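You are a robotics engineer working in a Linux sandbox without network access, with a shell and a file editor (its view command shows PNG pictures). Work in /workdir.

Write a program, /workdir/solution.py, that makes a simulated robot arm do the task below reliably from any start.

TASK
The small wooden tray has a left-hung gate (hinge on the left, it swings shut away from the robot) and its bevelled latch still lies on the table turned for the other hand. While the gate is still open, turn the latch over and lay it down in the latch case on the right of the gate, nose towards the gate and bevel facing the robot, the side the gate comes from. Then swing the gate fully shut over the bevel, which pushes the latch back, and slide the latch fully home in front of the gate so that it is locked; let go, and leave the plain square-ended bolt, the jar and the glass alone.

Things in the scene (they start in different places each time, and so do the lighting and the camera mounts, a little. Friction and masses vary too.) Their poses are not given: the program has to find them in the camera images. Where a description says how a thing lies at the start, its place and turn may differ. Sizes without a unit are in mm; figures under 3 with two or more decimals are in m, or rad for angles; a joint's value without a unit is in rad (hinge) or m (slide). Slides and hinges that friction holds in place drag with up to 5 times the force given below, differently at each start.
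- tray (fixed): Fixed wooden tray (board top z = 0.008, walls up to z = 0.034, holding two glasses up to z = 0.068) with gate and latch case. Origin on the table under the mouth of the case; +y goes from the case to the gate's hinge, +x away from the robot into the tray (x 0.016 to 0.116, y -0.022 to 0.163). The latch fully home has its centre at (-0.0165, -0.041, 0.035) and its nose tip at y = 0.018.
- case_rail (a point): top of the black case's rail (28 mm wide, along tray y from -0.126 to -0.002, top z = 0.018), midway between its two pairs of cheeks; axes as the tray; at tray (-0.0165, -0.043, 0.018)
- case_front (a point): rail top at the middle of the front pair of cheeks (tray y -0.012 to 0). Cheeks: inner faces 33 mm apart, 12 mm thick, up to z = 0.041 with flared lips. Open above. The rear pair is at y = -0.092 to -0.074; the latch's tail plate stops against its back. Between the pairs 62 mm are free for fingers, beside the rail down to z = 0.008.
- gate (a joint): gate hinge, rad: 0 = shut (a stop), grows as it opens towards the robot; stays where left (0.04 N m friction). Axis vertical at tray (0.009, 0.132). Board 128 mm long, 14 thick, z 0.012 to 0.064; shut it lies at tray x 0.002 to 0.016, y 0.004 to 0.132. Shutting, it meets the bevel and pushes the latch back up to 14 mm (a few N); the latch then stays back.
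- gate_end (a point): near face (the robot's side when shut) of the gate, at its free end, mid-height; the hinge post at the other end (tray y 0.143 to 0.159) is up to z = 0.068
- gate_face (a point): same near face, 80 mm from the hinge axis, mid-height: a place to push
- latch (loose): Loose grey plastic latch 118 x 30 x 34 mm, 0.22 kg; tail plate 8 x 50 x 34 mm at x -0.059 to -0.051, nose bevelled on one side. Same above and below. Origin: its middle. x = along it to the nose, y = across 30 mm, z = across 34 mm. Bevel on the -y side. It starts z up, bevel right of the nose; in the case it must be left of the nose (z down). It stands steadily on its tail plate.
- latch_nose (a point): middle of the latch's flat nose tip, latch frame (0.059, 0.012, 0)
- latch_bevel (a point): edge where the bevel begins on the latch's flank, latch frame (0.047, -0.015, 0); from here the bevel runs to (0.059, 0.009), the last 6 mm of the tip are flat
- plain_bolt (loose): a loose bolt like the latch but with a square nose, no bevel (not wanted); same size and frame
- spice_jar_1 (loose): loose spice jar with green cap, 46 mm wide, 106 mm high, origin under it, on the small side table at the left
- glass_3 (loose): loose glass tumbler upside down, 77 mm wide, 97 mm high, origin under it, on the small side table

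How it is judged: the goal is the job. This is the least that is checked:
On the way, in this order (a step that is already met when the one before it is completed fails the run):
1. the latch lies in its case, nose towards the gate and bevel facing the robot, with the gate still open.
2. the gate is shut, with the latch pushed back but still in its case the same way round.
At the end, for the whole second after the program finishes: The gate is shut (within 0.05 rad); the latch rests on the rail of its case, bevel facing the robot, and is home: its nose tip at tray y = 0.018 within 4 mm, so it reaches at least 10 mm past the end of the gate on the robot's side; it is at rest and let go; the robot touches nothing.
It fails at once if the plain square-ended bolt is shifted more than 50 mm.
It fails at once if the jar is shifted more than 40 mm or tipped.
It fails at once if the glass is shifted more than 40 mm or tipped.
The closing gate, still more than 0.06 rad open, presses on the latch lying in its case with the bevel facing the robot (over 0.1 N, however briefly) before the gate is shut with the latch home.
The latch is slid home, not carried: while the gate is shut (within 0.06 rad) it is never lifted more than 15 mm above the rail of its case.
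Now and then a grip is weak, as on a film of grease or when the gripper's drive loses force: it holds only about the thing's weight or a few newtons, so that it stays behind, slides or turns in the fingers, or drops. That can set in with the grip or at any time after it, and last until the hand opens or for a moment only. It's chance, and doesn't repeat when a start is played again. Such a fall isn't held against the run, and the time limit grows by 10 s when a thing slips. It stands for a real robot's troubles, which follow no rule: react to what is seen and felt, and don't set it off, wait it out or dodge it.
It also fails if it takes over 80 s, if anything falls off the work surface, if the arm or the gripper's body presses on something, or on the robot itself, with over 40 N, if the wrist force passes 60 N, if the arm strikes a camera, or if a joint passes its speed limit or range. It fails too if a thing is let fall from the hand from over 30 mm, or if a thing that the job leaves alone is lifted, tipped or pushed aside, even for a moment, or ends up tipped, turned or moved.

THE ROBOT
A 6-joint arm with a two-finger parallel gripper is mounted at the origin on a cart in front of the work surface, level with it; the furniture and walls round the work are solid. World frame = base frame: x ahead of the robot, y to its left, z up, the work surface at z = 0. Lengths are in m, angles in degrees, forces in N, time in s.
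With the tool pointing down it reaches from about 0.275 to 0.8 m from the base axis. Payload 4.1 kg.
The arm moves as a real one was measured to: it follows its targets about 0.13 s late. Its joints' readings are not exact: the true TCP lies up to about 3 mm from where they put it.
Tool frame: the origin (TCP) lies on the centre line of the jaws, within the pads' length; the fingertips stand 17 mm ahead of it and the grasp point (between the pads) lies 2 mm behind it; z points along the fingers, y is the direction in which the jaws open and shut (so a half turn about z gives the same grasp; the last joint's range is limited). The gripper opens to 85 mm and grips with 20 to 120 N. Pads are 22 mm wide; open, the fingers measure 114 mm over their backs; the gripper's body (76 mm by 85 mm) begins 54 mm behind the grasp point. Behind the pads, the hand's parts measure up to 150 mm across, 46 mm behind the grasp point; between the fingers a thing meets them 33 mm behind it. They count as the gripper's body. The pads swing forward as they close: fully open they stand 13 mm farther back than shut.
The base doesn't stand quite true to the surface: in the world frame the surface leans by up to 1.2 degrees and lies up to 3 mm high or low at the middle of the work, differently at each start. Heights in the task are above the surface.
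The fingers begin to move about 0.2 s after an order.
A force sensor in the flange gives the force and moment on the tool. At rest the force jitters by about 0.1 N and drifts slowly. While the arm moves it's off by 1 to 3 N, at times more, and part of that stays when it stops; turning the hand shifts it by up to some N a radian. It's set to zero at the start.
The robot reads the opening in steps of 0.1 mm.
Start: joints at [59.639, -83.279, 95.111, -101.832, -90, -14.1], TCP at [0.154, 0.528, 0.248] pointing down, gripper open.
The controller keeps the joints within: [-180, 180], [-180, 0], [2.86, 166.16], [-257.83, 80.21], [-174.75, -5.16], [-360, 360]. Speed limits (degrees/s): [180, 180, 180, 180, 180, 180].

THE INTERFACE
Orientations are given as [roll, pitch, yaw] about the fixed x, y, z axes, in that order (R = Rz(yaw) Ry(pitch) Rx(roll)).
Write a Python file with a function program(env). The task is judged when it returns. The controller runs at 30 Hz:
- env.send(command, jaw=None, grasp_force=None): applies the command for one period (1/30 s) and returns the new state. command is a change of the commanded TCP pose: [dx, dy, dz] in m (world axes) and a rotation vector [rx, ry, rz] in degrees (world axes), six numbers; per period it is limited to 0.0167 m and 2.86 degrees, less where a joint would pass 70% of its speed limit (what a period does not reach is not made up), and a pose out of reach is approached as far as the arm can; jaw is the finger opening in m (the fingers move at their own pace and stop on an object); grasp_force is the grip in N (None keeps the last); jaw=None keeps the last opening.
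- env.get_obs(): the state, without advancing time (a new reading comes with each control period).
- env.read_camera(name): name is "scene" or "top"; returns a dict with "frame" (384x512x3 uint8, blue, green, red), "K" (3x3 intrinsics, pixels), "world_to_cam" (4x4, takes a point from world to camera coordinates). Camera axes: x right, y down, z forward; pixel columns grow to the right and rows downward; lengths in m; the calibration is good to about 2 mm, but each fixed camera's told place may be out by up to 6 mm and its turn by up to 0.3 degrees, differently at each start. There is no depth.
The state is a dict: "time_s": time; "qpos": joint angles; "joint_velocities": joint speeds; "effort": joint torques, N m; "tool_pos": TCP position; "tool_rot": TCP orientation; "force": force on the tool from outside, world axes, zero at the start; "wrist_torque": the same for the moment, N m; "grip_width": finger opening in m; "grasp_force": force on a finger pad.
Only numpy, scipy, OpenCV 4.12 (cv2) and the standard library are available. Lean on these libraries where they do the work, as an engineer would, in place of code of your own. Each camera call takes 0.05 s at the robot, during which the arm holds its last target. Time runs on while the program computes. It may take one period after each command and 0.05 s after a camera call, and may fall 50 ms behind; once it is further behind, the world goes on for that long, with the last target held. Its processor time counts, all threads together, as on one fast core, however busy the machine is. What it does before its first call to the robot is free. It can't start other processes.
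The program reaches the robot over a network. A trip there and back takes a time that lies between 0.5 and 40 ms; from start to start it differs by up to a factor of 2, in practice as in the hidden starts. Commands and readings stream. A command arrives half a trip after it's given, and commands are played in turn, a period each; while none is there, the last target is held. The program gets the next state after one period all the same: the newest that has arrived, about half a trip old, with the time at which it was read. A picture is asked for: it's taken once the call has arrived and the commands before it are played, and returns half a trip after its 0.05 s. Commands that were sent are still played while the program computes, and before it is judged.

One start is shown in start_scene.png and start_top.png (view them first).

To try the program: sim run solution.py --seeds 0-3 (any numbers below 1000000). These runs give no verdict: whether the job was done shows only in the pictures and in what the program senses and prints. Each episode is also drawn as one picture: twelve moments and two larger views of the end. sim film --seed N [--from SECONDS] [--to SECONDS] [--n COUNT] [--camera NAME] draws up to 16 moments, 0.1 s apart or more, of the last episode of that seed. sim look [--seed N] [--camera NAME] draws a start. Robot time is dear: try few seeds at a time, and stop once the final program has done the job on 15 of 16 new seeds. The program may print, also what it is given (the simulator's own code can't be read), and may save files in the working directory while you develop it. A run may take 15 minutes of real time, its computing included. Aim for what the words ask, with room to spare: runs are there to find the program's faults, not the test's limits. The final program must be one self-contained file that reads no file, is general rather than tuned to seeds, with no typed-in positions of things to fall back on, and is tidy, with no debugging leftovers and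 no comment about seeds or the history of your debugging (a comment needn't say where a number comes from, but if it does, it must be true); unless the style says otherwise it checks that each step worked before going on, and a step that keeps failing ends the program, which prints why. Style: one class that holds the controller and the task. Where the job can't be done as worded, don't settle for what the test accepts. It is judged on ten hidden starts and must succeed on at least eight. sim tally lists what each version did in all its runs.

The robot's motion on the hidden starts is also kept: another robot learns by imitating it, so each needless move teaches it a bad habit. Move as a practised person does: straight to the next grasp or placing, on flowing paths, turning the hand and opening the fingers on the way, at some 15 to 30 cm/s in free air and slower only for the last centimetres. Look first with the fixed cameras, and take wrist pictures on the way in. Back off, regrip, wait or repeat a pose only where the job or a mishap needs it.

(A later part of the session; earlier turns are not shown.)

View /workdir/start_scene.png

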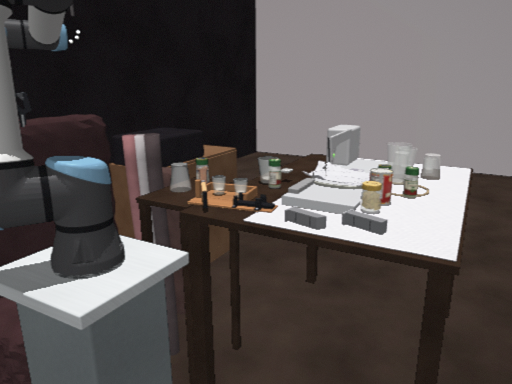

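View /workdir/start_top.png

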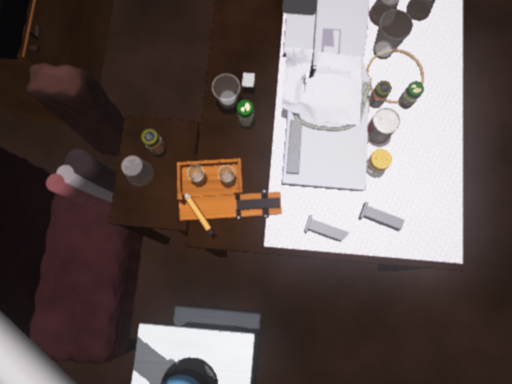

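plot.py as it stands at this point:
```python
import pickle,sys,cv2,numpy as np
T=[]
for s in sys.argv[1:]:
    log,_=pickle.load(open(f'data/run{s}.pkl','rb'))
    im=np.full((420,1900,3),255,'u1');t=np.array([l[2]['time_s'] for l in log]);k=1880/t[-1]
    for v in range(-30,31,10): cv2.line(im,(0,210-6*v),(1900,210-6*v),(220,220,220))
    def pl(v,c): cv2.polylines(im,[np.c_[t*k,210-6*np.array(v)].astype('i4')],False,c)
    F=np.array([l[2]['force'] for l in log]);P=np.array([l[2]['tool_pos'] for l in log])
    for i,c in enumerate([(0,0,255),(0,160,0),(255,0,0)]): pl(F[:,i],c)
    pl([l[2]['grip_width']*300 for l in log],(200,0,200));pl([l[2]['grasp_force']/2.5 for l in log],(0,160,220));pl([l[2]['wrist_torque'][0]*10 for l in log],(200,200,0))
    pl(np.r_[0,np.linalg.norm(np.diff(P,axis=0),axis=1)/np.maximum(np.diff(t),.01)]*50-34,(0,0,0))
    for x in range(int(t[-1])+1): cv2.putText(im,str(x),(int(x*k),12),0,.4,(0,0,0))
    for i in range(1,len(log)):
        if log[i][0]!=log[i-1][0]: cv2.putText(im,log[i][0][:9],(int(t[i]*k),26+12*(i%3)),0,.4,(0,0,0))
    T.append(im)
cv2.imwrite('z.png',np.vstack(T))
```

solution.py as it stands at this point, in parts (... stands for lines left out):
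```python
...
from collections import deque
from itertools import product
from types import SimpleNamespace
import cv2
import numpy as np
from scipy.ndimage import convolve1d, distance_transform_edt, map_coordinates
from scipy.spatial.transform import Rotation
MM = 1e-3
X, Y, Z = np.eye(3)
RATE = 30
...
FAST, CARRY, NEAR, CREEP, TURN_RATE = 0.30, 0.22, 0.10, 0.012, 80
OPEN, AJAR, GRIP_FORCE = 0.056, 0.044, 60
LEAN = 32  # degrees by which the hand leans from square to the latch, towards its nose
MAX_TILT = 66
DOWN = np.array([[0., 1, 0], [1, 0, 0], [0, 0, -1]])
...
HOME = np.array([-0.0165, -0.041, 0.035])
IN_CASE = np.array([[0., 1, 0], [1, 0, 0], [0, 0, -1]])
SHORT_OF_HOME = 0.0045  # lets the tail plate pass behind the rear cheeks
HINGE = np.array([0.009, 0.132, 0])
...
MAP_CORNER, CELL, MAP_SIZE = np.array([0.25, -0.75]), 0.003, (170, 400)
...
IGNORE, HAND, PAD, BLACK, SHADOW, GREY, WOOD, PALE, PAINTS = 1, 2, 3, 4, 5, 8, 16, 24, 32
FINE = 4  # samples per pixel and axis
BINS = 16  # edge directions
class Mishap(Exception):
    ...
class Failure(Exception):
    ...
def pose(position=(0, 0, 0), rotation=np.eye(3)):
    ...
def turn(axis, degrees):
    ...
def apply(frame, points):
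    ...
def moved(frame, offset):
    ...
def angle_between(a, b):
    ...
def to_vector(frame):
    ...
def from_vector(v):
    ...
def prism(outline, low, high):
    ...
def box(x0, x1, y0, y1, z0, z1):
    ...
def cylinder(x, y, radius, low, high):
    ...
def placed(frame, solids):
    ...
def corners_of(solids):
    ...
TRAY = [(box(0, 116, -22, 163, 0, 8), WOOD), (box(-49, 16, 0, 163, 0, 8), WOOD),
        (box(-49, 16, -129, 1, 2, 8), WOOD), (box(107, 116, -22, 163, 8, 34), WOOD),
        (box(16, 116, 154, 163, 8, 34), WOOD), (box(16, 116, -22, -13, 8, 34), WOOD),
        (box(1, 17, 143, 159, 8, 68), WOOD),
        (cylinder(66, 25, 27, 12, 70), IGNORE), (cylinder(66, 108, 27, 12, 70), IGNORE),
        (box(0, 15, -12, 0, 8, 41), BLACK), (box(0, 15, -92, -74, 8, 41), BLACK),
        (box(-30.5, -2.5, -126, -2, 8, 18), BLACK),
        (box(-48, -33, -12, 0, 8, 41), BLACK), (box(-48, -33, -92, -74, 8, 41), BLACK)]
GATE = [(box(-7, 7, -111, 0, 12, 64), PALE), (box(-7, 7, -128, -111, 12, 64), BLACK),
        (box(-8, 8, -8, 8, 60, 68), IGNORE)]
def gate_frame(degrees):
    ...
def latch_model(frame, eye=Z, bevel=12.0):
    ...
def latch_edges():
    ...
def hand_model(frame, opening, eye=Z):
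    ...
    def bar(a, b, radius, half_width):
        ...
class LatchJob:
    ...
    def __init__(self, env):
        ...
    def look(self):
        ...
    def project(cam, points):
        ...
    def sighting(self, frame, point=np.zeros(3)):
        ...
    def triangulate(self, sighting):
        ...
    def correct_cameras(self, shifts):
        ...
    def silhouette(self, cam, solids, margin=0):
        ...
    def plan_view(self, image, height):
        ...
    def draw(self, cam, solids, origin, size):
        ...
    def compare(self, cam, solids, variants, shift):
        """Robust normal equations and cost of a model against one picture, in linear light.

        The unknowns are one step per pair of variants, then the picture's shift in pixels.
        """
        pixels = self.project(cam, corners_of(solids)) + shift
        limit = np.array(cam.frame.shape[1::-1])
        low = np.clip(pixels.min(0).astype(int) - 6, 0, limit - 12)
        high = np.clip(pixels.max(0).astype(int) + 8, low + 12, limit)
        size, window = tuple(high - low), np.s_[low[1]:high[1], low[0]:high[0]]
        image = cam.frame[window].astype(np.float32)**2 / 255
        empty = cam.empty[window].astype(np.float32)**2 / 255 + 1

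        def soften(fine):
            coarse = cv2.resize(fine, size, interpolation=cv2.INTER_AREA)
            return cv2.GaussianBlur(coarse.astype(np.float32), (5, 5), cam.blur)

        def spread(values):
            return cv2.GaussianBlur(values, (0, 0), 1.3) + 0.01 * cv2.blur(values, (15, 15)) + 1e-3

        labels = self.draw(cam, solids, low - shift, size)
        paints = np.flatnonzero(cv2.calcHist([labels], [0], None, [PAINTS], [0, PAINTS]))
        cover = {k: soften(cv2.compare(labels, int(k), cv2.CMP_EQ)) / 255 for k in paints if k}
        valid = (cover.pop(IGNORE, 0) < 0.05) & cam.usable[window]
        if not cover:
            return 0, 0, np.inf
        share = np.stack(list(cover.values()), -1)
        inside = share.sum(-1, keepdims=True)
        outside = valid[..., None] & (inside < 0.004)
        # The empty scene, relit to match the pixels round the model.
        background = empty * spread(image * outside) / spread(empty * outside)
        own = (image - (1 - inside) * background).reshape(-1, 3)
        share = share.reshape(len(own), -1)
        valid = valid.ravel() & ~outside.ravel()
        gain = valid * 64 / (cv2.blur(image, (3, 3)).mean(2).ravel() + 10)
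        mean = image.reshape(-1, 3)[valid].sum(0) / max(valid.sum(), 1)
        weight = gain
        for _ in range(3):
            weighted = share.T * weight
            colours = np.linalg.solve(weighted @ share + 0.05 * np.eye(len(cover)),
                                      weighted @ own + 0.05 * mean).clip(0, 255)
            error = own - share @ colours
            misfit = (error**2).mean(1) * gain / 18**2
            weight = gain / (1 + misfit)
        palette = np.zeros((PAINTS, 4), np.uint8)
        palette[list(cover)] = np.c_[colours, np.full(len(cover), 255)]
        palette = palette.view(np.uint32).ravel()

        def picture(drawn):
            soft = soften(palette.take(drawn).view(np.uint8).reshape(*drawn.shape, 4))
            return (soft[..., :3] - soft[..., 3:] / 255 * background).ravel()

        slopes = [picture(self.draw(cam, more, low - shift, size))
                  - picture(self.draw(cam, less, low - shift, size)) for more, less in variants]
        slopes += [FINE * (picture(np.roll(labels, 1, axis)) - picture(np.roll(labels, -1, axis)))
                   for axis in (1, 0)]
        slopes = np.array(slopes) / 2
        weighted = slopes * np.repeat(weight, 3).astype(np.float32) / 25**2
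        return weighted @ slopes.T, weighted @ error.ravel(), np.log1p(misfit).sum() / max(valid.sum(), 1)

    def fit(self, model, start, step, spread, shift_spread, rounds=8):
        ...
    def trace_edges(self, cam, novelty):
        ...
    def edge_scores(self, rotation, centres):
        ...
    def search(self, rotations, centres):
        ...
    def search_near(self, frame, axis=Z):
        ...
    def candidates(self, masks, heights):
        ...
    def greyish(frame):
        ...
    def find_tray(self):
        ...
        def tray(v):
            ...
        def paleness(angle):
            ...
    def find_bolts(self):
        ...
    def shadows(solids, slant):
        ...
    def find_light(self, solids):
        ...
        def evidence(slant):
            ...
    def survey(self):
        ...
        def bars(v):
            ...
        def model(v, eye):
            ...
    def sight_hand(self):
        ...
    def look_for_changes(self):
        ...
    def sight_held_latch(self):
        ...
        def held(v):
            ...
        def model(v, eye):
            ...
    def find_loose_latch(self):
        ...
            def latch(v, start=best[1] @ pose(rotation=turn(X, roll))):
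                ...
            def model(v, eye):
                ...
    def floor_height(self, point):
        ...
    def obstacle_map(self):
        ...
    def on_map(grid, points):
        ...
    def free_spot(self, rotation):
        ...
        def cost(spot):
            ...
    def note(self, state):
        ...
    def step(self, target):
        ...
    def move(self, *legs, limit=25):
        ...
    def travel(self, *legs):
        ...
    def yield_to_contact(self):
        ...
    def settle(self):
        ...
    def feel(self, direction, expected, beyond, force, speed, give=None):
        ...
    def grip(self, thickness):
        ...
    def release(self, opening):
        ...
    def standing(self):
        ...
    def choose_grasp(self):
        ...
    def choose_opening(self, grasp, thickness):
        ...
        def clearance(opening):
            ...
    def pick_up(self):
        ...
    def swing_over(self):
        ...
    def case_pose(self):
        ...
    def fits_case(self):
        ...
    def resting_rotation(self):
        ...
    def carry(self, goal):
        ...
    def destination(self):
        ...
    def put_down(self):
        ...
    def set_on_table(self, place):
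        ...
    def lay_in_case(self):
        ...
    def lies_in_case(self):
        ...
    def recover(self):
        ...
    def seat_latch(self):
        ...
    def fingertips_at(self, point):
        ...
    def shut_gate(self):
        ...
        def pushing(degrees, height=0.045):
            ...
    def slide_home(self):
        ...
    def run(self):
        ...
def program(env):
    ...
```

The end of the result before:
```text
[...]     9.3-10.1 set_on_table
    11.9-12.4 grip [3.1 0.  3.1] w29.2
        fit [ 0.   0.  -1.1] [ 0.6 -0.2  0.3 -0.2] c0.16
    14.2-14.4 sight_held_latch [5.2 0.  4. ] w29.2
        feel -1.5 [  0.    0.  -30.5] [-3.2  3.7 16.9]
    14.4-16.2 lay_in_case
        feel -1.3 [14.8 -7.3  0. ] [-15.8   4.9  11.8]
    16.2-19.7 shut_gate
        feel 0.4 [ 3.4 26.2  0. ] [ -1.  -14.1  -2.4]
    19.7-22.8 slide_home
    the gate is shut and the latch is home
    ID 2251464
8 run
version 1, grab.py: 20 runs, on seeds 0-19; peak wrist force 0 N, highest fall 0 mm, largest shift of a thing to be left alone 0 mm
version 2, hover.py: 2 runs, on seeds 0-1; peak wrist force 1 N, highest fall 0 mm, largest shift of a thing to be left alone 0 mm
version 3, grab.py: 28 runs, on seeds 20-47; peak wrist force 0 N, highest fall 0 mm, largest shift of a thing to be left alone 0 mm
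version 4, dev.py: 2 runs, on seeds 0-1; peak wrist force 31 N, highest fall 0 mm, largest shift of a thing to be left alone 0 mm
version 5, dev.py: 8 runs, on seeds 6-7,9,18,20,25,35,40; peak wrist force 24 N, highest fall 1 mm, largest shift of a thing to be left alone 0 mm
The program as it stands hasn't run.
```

```bash
cd /workdir; cat > dbg.py <<'E'
import pickle,time,sys
src=open('solution.py').read().replace("        palette = np.zeros((PAINTS","        DBG[cam.name]=np.hstack([np.sqrt(255*image),np.sqrt(255*abs(image-(error*valid[:,None]).reshape(image.shape))),128+2*(error*gain[:,None]**.5).reshape(image.shape)])\n        palette = np.zeros((PAINTS")
DBG={};ROWS=[];exec(src)
np.set_printoptions(precision=3,suppress=True,linewidth=200)
class Env:
    def __init__(s,n): s.d=pickle.load(open(f'data/s{n}.pkl','rb'))
    def get_obs(s): return s.d['obs']
    def read_camera(s,n): return s.d[n][0]
class J(LatchJob):
    def fit(s,*a,**k):
        r=super().fit(*a,**k);ROWS.append((list(DBG.values()),r));return r
def replay(n,i):
    sh=pickle.load(open(f'data/run{n}.pkl','rb'))[1][i];j=J.__new__(J);vars(j).update(sh['me']);j.cameras=[SimpleNamespace(**c) for c in sh['cams']];j.look=lambda:None
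    for c in j.cameras: c.usable=np.ones((384,512),bool)
    return j
def show(rows,fn='z.png',f=3):
    T=[cv2.resize(np.clip(t,0,255).astype('u1'),None,fx=f,fy=f,interpolation=cv2.INTER_NEAREST) for r in rows for t in r[0]]
    w=max(t.shape[1] for t in T);R=[]
    for a in zip(T[::2],T[1::2]):
        h=max(t.shape[0] for t in a);R.append(np.hstack([np.pad(t,((0,h-t.shape[0]),(0,w-t.shape[1]),(0,0))) for t in a]))
    cv2.imwrite(fn,np.vstack(R))
E
cat > t4.py <<'E'
from dbg import *
j=J(Env(20));j.survey();print(ROWS[0][1]);j=J(Env(35));j.survey();j=J(Env(25));j.survey()
j=replay(20,3);j.sight_held_latch();j=replay(20,5);j.find_loose_latch();show(ROWS[:8])
E
python3 t4.py
```

View /workdir/z.png

```text
gate open by 51 degrees; bevels of 16.0 and 4.6 mm
(array([ 0.489, -0.094,  0.758, 51.336]), array([[ 0.001, -0.   ],
       [-0.277, -1.485]]), np.float64(0.6515104079280216))
gate open by 45 degrees; bevels of 16.0 and 4.2 mm
gate open by 42 degrees; bevels of 26.7 and -0.2 mm
```

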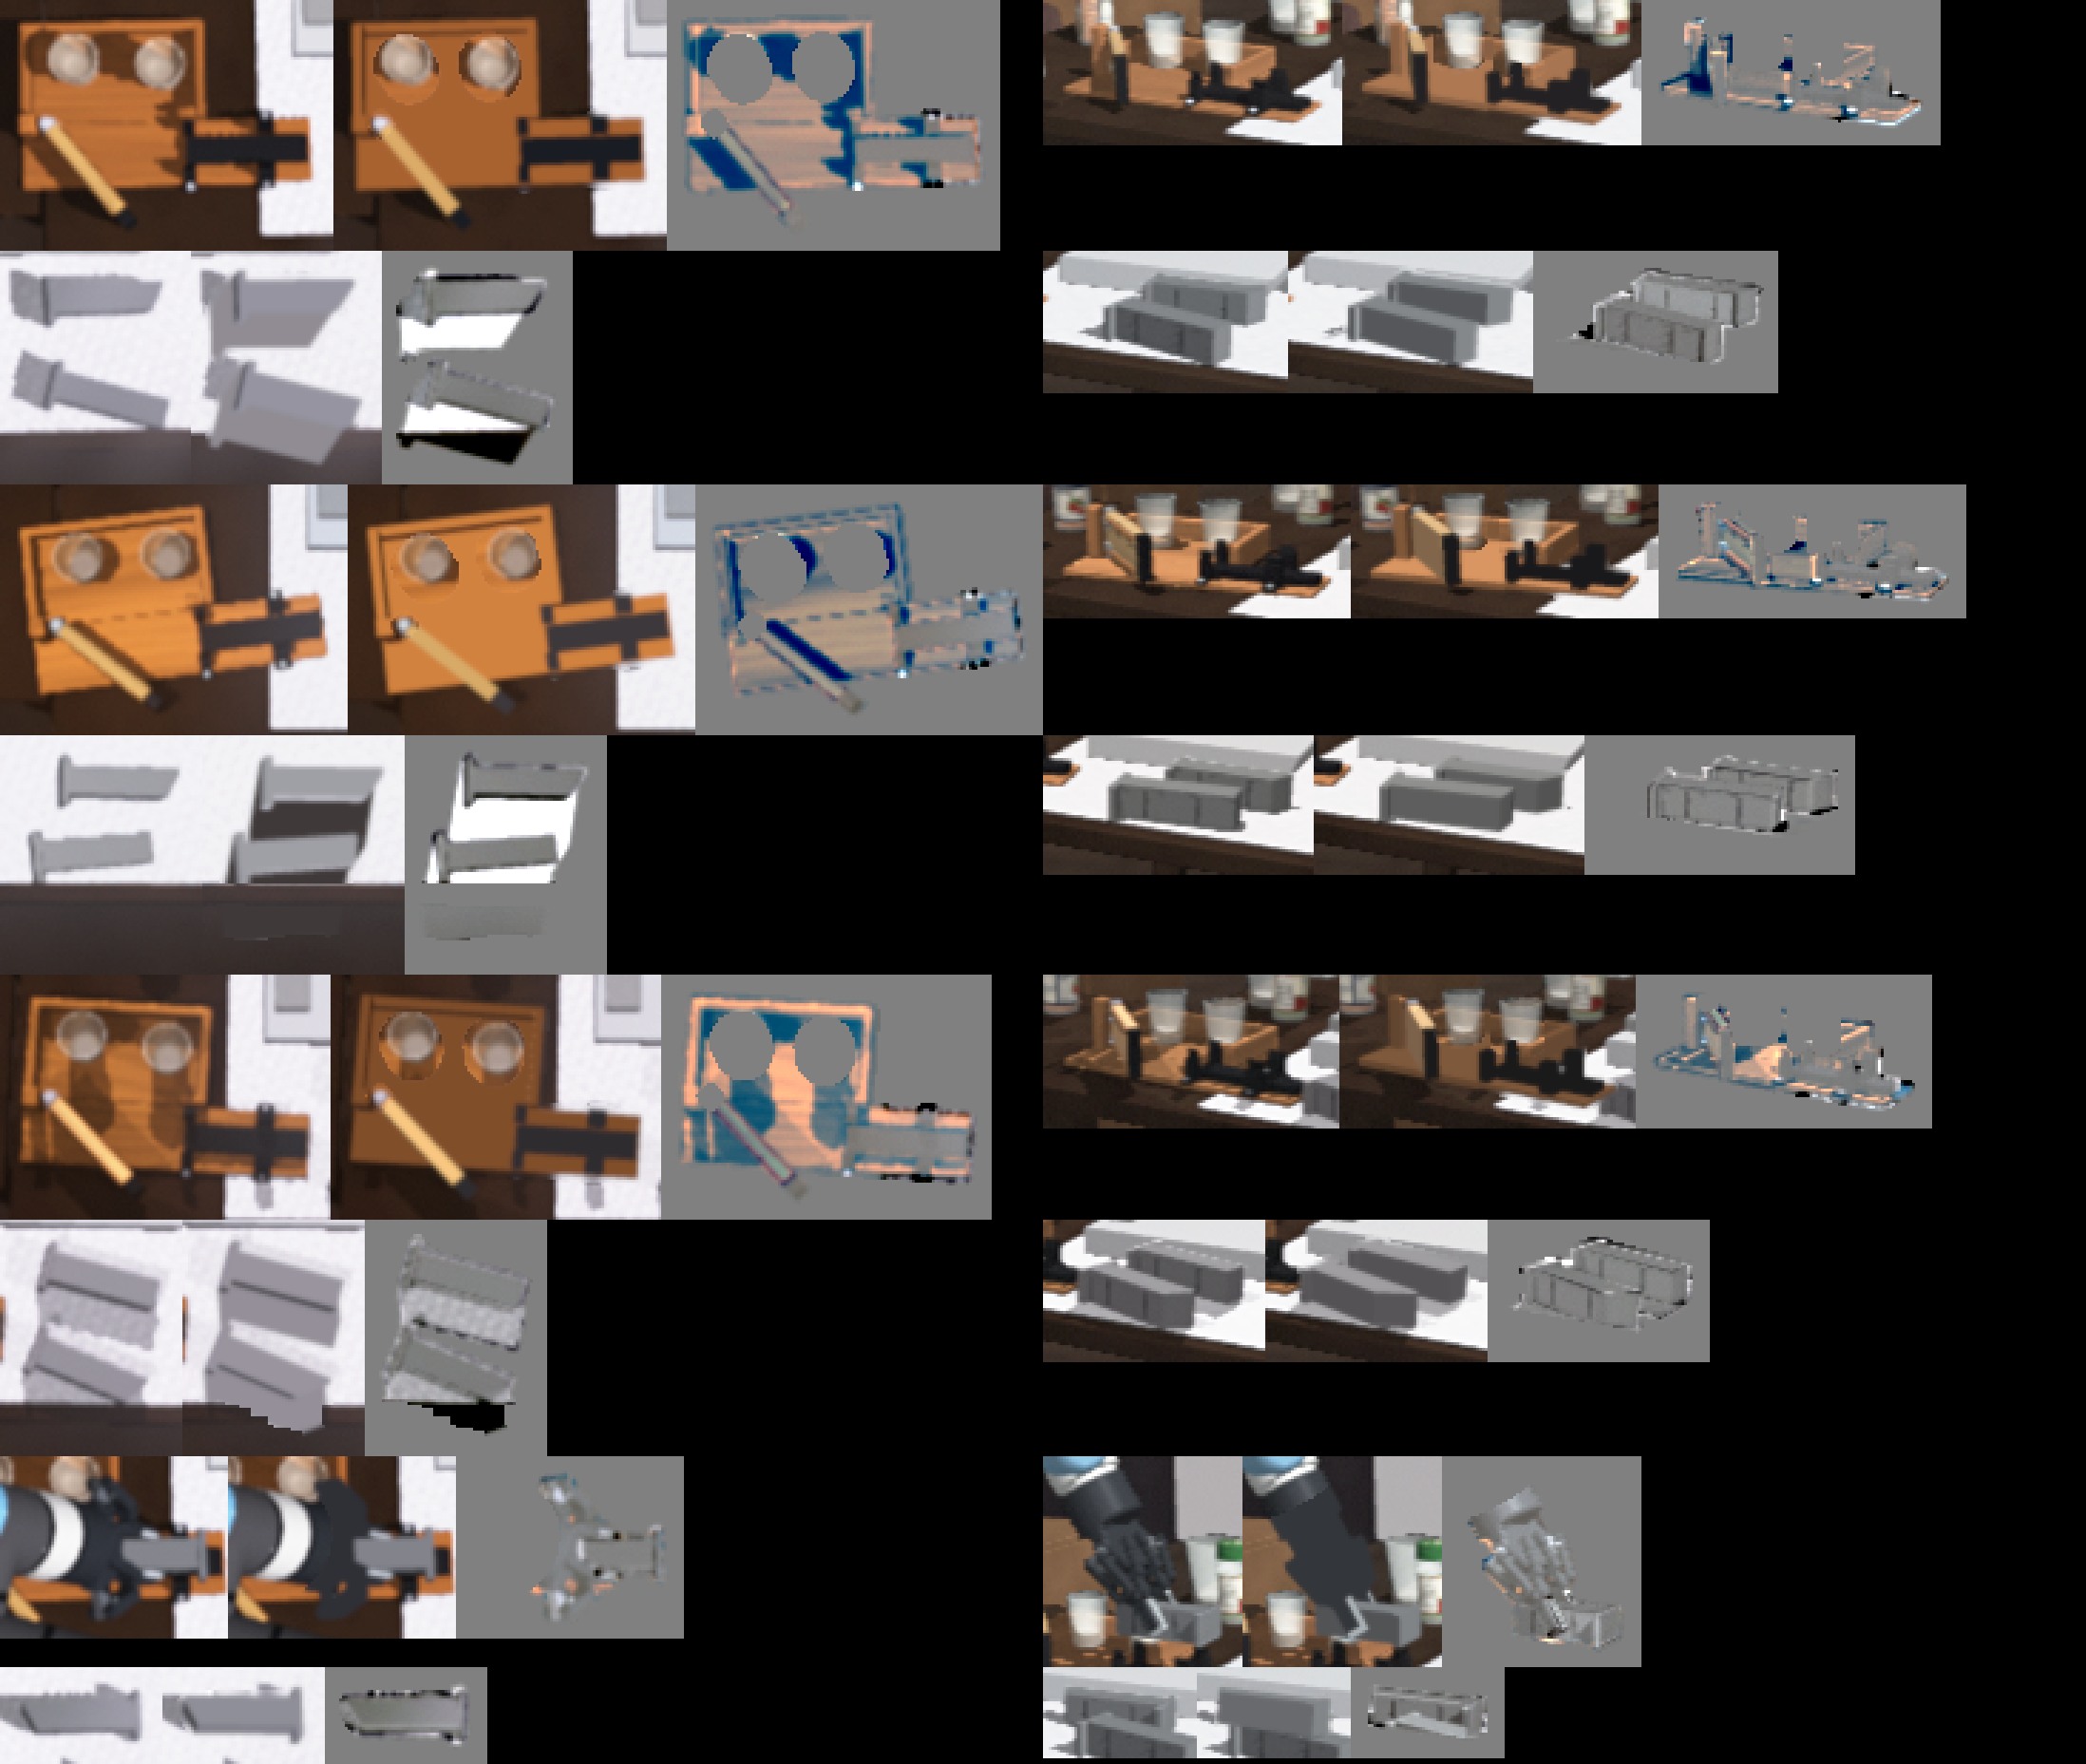

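```bash
cd /workdir; cat > t5.py <<'E'
from dbg import *
log,sh=pickle.load(open('data/run20.pkl','rb'))
for ph,p,s in log:
    if 14.3<s['time_s']<17.0: print('%.2f'%s['time_s'],(s['tool_pos']*1e3).round(1),s['force'].round(1),s['wrist_torque'].round(2),round(s['grip_width']*1e3,1),round(s['grasp_force']))
T=[]
for i in range(3,len(sh)):
    j=replay(20,i);print(j.first_place[:3,3],j.tray[:3,3])
    for c in j.cameras:
        u,v=j.project(c,j.latch[:3,3]);T.append(cv2.resize(cv2.getRectSubPix(c.frame,(120,64),(round(u)+.5,round(v)+.5)),None,fx=6,fy=6,interpolation=cv2.INTER_CUBIC))
cv2.imwrite('z.png',np.vstack([np.hstack(T[i:i+2]) for i in range(0,len(T),2)]))
E
python3 t5.py
```

View /workdir/z.png

```text
14.32 [ 474.  -132.3   76.8] [-1.5  0.4 -2.3] [ 0.9   0.11 -0.02] 29.7 15
14.35 [ 474.  -132.2   75.9] [-0.5  1.1 -2.6] [0.91 0.03 0.02] 29.7 13
14.38 [ 473.9 -132.2   74.8] [-0.8 -1.4 -3.2] [0.53 0.05 0.01] 28.9 64
14.42 [ 473.9 -132.2   73.9] [-0.8 -1.9 -3.2] [0.52 0.04 0.03] 28.9 64
14.45 [ 473.9 -132.2   73.1] [-1.  -1.9 -2.9] [0.46 0.04 0.03] 28.9 64
14.48 [ 473.9 -132.2   72.5] [-0.7 -2.  -2.8] [0.4  0.05 0.01] 28.9 64
14.52 [ 473.9 -132.2   72. ] [-1.2 -2.2 -3.4] [ 0.38  0.06 -0.  ] 28.9 64
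14.55 [ 473.9 -132.2   71.5] [-1.4 -2.5 -3.1] [0.3  0.04 0.  ] 28.9 65
14.58 [ 474.  -132.2   70.8] [-1.  -3.9 -3. ] [0.22 0.04 0.  ] 28.9 65
14.62 [ 474.  -132.2   69.9] [-1.7 -3.6 -3.1] [0.2  0.03 0.03] 28.9 65
14.65 [ 474.  -132.2   68.8] [-1.4 -3.5 -2.5] [0.18 0.03 0.04] 28.9 65
14.68 [ 474.  -132.2   67.6] [-0.9 -3.7 -2.4] [0.16 0.03 0.03] 28.9 65
14.72 [ 474.  -132.2   66.3] [-0.7 -3.1 -2.2] [0.13 0.03 0.04] 28.9 65
14.75 [ 474.  -132.2   65. ] [-0.1 -3.2 -2.5] [0.1  0.01 0.03] 28.9 65
14.78 [ 474.  -132.2   63.7] [-0.9 -3.1 -3.1] [0.09 0.03 0.05] 28.9 65
14.82 [ 474.  -132.2   62.4] [-2.2 -3.9 -2.7] [0.05 0.05 0.02] 28.9 65
14.85 [ 474.  -132.3   61.1] [-2.  -3.8 -2.2] [0.03 0.04 0.03] 28.9 65
14.88 [ 474.  -132.3   59.8] [-1.7 -4.1 -2.4] [0.01 0.03 0.04] 28.9 65
14.92 [ 474.  -132.3   58.4] [-1.8 -3.8 -2.8] [-0.03  0.02  0.03] 28.9 65
14.95 [ 474.1 -132.3   57.3] [-3.6  4.1 12.9] [-0.91  0.56 -0.42] 28.9 66
14.98 [ 474.4 -132.5   56.6] [-3.9  2.1 18. ] [-1.84  0.58 -0.44] 28.9 67
15.02 [ 474.8 -132.6   55.9] [-0.3  3.4 13.7] [-1.22 -0.07  0.03] 28.9 67
15.05 [ 474.7 -132.6   55.8] [ 1.4 -2.3  9.9] [-2.08 -0.55  0.41] 28.9 66
15.08 [ 474.6 -132.5   56.3] [ 0.5 -2.   3.6] [-0.53 -0.19  0.15] 28.9 65
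15.12 [ 474.4 -132.3   56.7] [-1.2 -1.  -0.4] [ 0.4  -0.08  0.06] 28.9 65
15.15 [ 474.2 -132.2   57. ] [-1.1 -0.1 -3.2] [1.11 0.   0.03] 28.9 65
15.18 [ 474.  -132.1   57.5] [-1.9 -0.2 -4.2] [ 1.34  0.06 -0.01] 28.9 65
15.22 [ 473.9 -132.2   58.3] [-1.1 -0.1 -4.7] [1.35 0.07 0.  ] 28.9 65
15.25 [ 473.8 -132.4   59.5] [-1.3 -0.3 -5.3] [ 1.33  0.07 -0.01] 28.9 65
15.28 [ 473.8 -132.7   61.1] [-0.9  0.3 -5.2] [1.32 0.07 0.01] 28.9 65
15.32 [ 473.9 -133.1   63. ] [-1.2  1.  -4.8] [1.3  0.06 0.01] 28.9 65
15.35 [ 473.9 -133.5   64.9] [-1.4  0.5 -3.3] [1.26 0.05 0.01] 28.9 65
15.38 [ 474.  -133.9   66.7] [-0.  -0.2 -4.1] [1.22 0.07 0.02] 28.9 65
15.42 [ 474.  -134.2   68.3] [-0.5  0.8 -4. ] [1.22 0.07 0.01] 28.9 65
15.45 [ 474.  -134.5   69.4] [-1.1  0.6 -3.7] [1.24 0.06 0.  ] 28.9 65
15.48 [ 474.  -134.6   70.2] [-1.2  1.1 -3.8] [1.22 0.06 0.02] 28.9 65
15.52 [ 474.  -134.8   70.6] [-1.6  0.6 -3.9] [1.22 0.06 0.01] 28.9 65
15.55 [ 474.1 -134.8   70.6] [-1.6  0.7 -4.1] [1.22 0.06 0.  ] 28.9 65
15.58 [ 474.1 -134.9   70.2] [-1.6 -0.2 -3.8] [1.24 0.06 0.01] 28.9 65
15.62 [ 474.  -134.9   69.4] [-2.   0.8 -4.6] [1.24 0.06 0.01] 28.9 65
15.65 [ 474.  -134.9   68.4] [-0.5  0.6 -4.6] [1.26 0.05 0.01] 28.9 65
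15.68 [ 474.  -134.9   67.3] [-0.6  0.2 -4.4] [1.26 0.05 0.02] 28.9 65
15.72 [ 474.  -134.9   66. ] [-0.9  0.9 -4.1] [1.26 0.04 0.03] 28.9 65
15.75 [ 474.  -134.9   64.7] [-1.6 -0.4 -3.6] [1.26 0.04 0.01] 28.9 65
15.78 [ 474.  -134.9   63.4] [-0.2  0.1 -4.1] [1.26 0.03 0.02] 28.9 65
15.82 [ 474.  -134.9   62.1] [-0.5  1.3 -4.6] [1.26 0.05 0.02] 28.9 65
15.85 [ 474.  -134.9   60.8] [-1.4  0.4 -3.6] [1.26 0.03 0.  ] 28.9 65
15.88 [ 474.  -134.9   59.5] [-1.4  0.6 -3.8] [1.27 0.04 0.01] 28.9 65
15.92 [ 474.  -134.9   58.1] [-1.1  0.7 -3.1] [1.25 0.03 0.01] 28.9 65
15.95 [ 474.  -134.9   56.8] [-1.9  2.3 -0.2] [ 0.81  0.09 -0.06] 28.9 65
15.98 [ 474.2 -135.1   55.9] [-2.4  3.9 13.2] [-0.99  0.45 -0.35] 28.9 66
16.02 [ 474.6 -135.4   55.3] [-1.7  3.9 13.7] [-1.22  0.14 -0.11] 28.9 66
16.05 [ 474.8 -135.5   54.5] [-0.6  5.6 12.7] [-1.03 -0.17  0.1 ] 28.9 66
16.08 [ 474.7 -135.5   54.3] [ 1.4 -0.6  8.6] [-1.76 -0.62  0.47] 28.9 66
16.12 [ 474.6 -135.4   54.9] [-0.5 -0.3  2.7] [-0.33 -0.16  0.16] 28.9 65
16.15 [ 474.4 -135.2   55.3] [-0.9  0.5 -1.9] [ 0.61 -0.03  0.09] 28.9 65
16.18 [ 474.2 -135.    55.6] [-0.8  1.4 -5. ] [1.26 0.06 0.01] 28.9 65
16.22 [ 474.2 -134.8   56.1] [-0.6  0.8 -5.7] [1.34 0.07 0.  ] 28.9 65
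16.25 [ 474.2 -134.7   57.1] [-1.2  1.2 -5.6] [1.33 0.09 0.  ] 28.9 65
16.28 [ 474.4 -134.6   58.4] [-1.1  0.2 -5. ] [ 1.33  0.09 -0.  ] 28.9 65
16.32 [ 474.7 -134.5   60.2] [-2.4  0.5 -4.9] [1.32 0.08 0.  ] 28.9 65
16.35 [ 475.1 -134.4   62.2] [-1.6 -0.7 -4.1] [ 1.29  0.07 -0.01] 28.9 65
16.38 [ 475.6 -134.3   64.3] [-1.6 -0.  -4.2] [1.27 0.06 0.01] 28.9 65
16.42 [ 476.  -134.2   66.3] [-3.  -1.5 -4.6] [ 1.29  0.59 -0.37] 28.9 64
16.45 [ 476.2 -134.1   67.8] [-4.7  0.2 -4.6] [ 1.36  0.95 -0.6 ] 28.9 64
16.48 [ 476.3 -134.    69. ] [-3.  -0.2 -4.3] [ 1.29  0.39 -0.22] 28.9 64
16.52 [ 476.7 -133.9   70. ] [-1.6  0.  -3.5] [ 1.22  0.08 -0.01] 28.9 65
16.55 [ 476.9 -133.9   70.5] [-0.8 -0.5 -3.6] [ 1.21  0.07 -0.02] 28.9 65
16.58 [ 477.  -133.9   70.6] [-1.5 -0.5 -3.7] [ 1.19  0.1  -0.03] 28.9 65
16.62 [ 477.  -133.9   70.2] [-1.6  0.7 -3.1] [ 1.07  0.3  -0.17] 28.9 65
16.65 [ 476.9 -133.9   69.5] [-4.2  1.4 -1.1] [ 0.73  0.88 -0.6 ] 28.9 65
16.68 [ 476.8 -134.    68.5] [-8.5  1.4  1.2] [ 0.22  1.78 -1.25] 28.9 65
16.72 [ 476.7 -134.1   67.4] [-7.4  1.9 -3.2] [ 1.25  1.74 -1.15] 28.9 65
16.75 [ 476.5 -134.    65.9] [-9.8  0.9 -2.3] [ 0.93  2.1  -1.42] 28.9 65
16.78 [ 476.3 -134.    64.5] [-9.   0.5 -2.7] [ 0.96  2.   -1.34] 28.9 65
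16.82 [ 476.2 -134.    63.2] [-7.6 -0.1 -2.2] [ 1.02  1.61 -1.08] 28.9 65
16.85 [ 476.2 -134.    61.9] [-6.6 -0.3 -3.3] [ 1.06  1.31 -0.86] 28.9 65
16.88 [ 476.1 -134.    60.6] [-4.6  0.2 -3.7] [ 1.12  0.91 -0.6 ] 28.9 65
16.92 [ 476.  -133.9   59.3] [-2.9 -0.1 -3.1] [ 1.18  0.55 -0.32] 28.9 65
16.95 [ 476.  -133.9   58.1] [-1.1 -0.6 -3.6] [ 1.21  0.28 -0.16] 28.9 65
16.98 [ 475.9 -133.9   56.7] [-0.9 -0.4 -3.7] [ 1.25  0.17 -0.09] 28.9 65
[ 0.523 -0.384  0.024] [ 0.49  -0.086  0.001]
[ 0.524 -0.384  0.024] [ 0.49  -0.086  0.   ]
[ 0.524 -0.384  0.024] [ 0.49  -0.086  0.   ]
[ 0.524 -0.384  0.024] [ 0.49  -0.086  0.   ]
[ 0.523 -0.385  0.024] [ 0.49  -0.087  0.   ]
```

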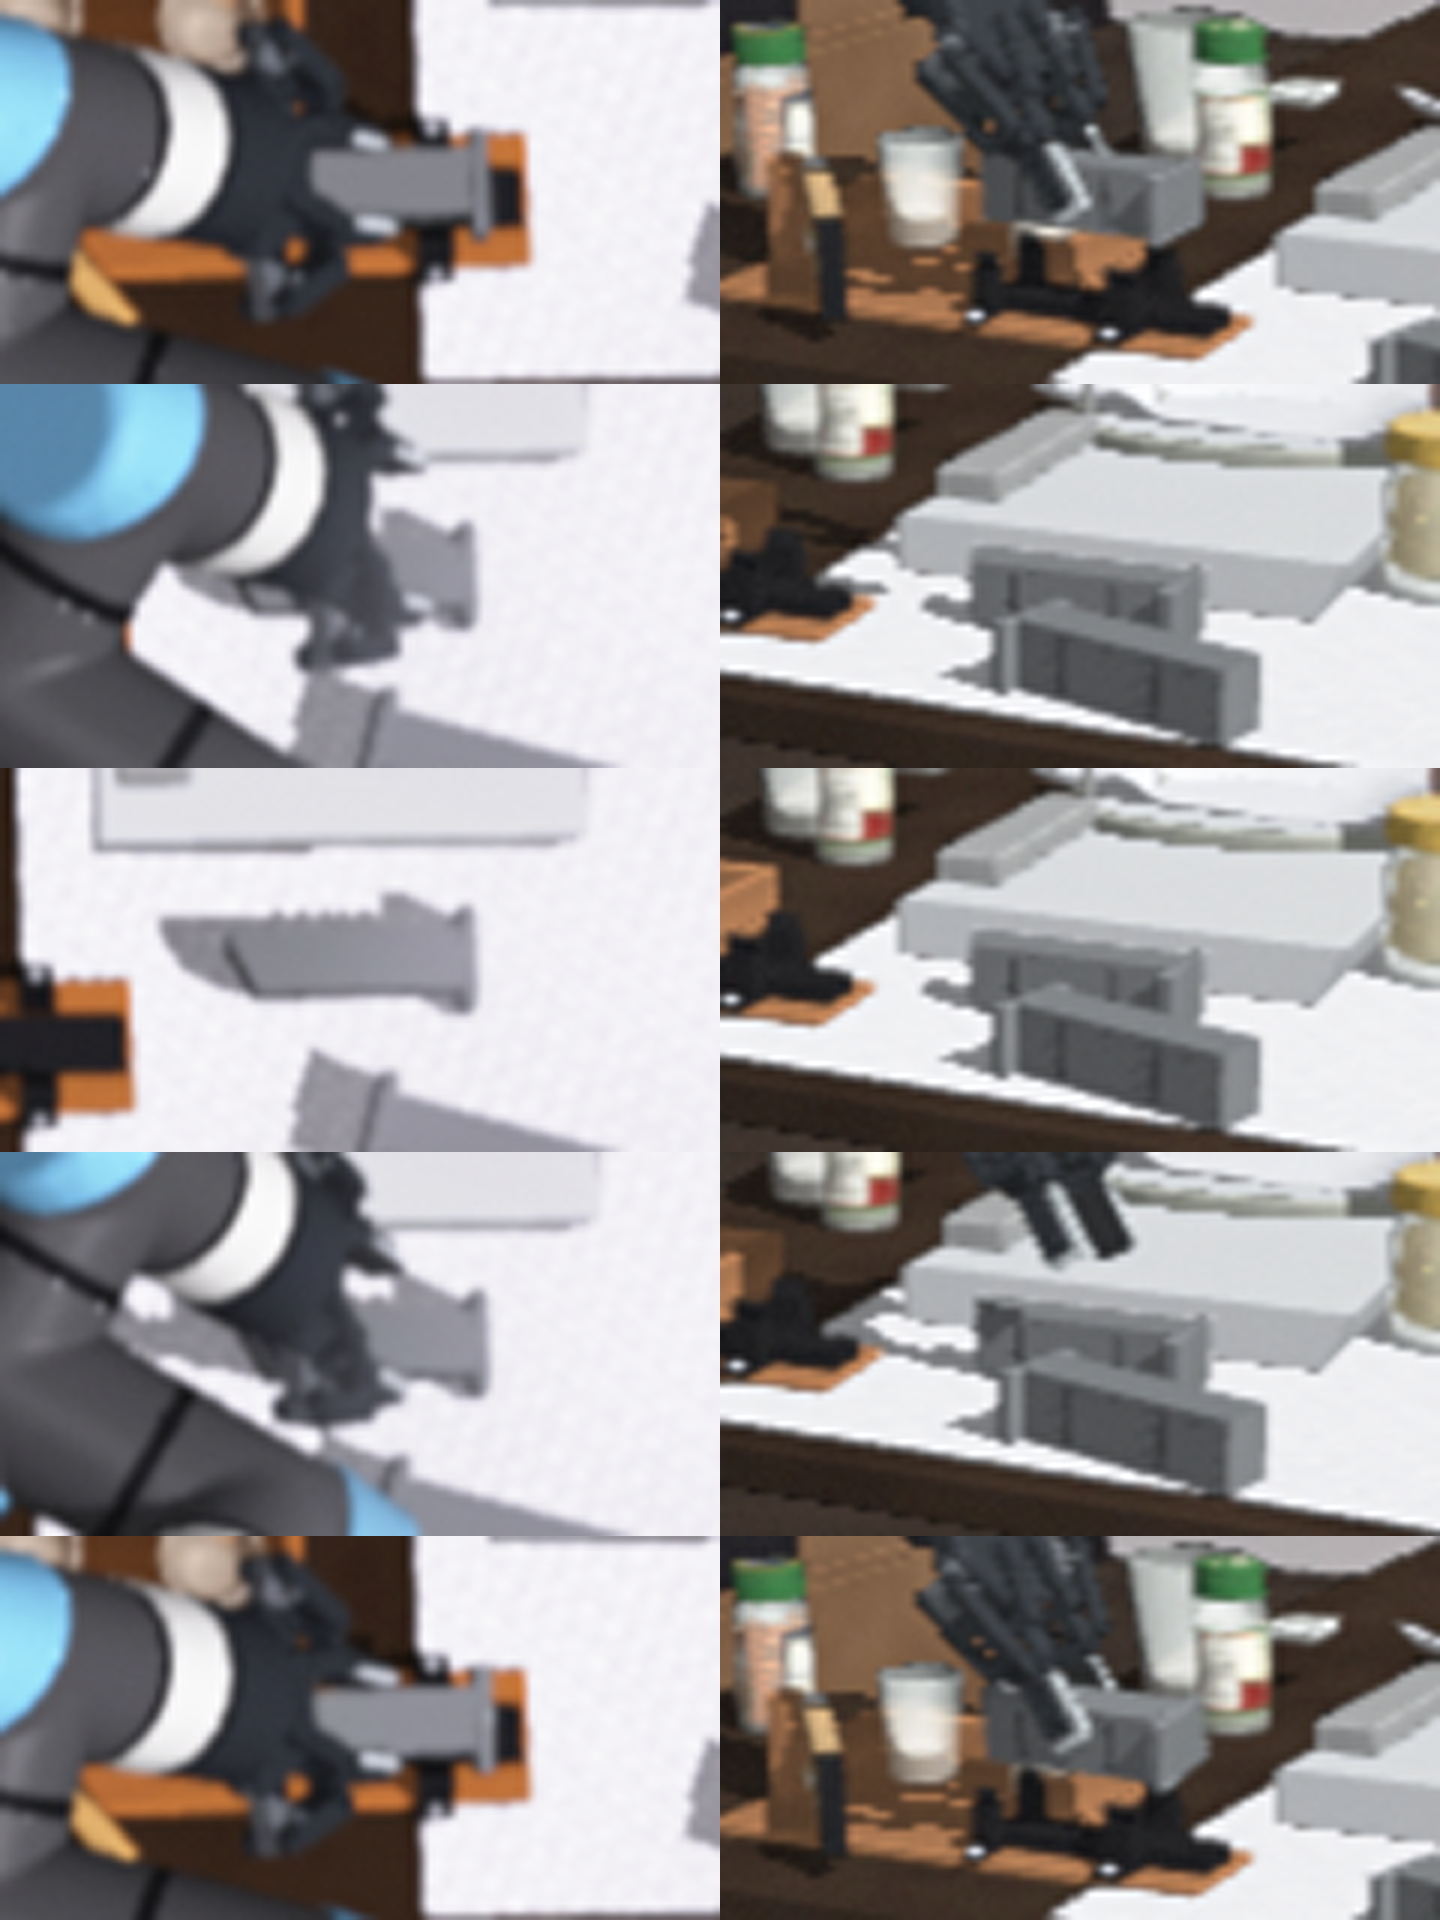

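```bash
cd /workdir; python3 plot.py 20; python3 - <<'E'
from dbg import *
log,sh=pickle.load(open('data/run20.pkl','rb'))
for ph,p,s in log:
    if 13.5<s['time_s']<14.45: print('%.2f'%s['time_s'],(s['tool_pos']*1e3).round(1),s['force'].round(1),s['wrist_torque'].round(2),round(s['grip_width']*1e3,1),round(s['grasp_force']))
E
```

View /workdir/z.png

```text
13.53 [ 477.4 -149.4   82.1] [-1.1  0.  -3. ] [ 0.93  0.02 -0.01] 29.2 60
13.57 [ 476.6 -145.7   81.1] [-0.4  1.5 -4.4] [1.08 0.04 0.  ] 29.2 60
13.60 [ 475.9 -142.2   80.1] [-1.8  1.2 -3.2] [ 1.22  0.05 -0.02] 29.2 60
13.63 [ 475.2 -139.1   79.2] [-0.9  2.5 -4.2] [ 1.34  0.05 -0.01] 29.2 60
13.67 [ 474.7 -136.6   78.6] [-2.   2.  -4.3] [ 1.41  0.07 -0.  ] 29.2 60
13.70 [ 474.3 -134.8   78.1] [-0.4  1.5 -4.8] [ 1.41  0.06 -0.01] 29.2 60
13.73 [ 474.1 -133.6   77.9] [-0.9  0.1 -5.3] [ 1.41  0.09 -0.01] 29.2 60
13.77 [ 474.  -132.9   77.8] [-1.4  0.4 -4.8] [ 1.36  0.08 -0.01] 29.2 60
13.80 [ 474.  -132.5   77.8] [-0.9  0.2 -4.9] [1.33 0.06 0.  ] 29.2 60
13.83 [ 473.9 -132.3   77.8] [-1.   0.7 -4.6] [1.31 0.07 0.  ] 29.2 60
13.99 [ 473.8 -132.2   78. ] [-1.4 -0.5 -4.1] [ 1.09  0.08 -0.03] 29.2 59
14.12 [ 473.9 -132.3   78.1] [-1.1 -0.2 -3.4] [0.96 0.02 0.01] 29.7 16
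14.15 [ 473.9 -132.3   78.1] [-1.4  0.1 -3.6] [0.97 0.03 0.01] 29.7 15
14.18 [ 473.9 -132.3   78.1] [-1.1 -0.2 -3.5] [0.97 0.03 0.  ] 29.7 15
14.22 [ 473.9 -132.3   78.1] [-1.3  0.  -3.1] [ 0.95  0.06 -0.  ] 29.7 15
14.25 [ 473.9 -132.3   77.9] [-1.6  0.4 -2.4] [ 0.94  0.05 -0.01] 29.7 15
14.28 [ 474.  -132.3   77.5] [-1.7  0.8 -2.5] [0.93 0.04 0.  ] 29.7 15
14.32 [ 474.  -132.3   76.8] [-1.5  0.4 -2.3] [ 0.9   0.11 -0.02] 29.7 15
14.35 [ 474.  -132.2   75.9] [-0.5  1.1 -2.6] [0.91 0.03 0.02] 29.7 13
14.38 [ 473.9 -132.2   74.8] [-0.8 -1.4 -3.2] [0.53 0.05 0.01] 28.9 64
14.42 [ 473.9 -132.2   73.9] [-0.8 -1.9 -3.2] [0.52 0.04 0.03] 28.9 64
```

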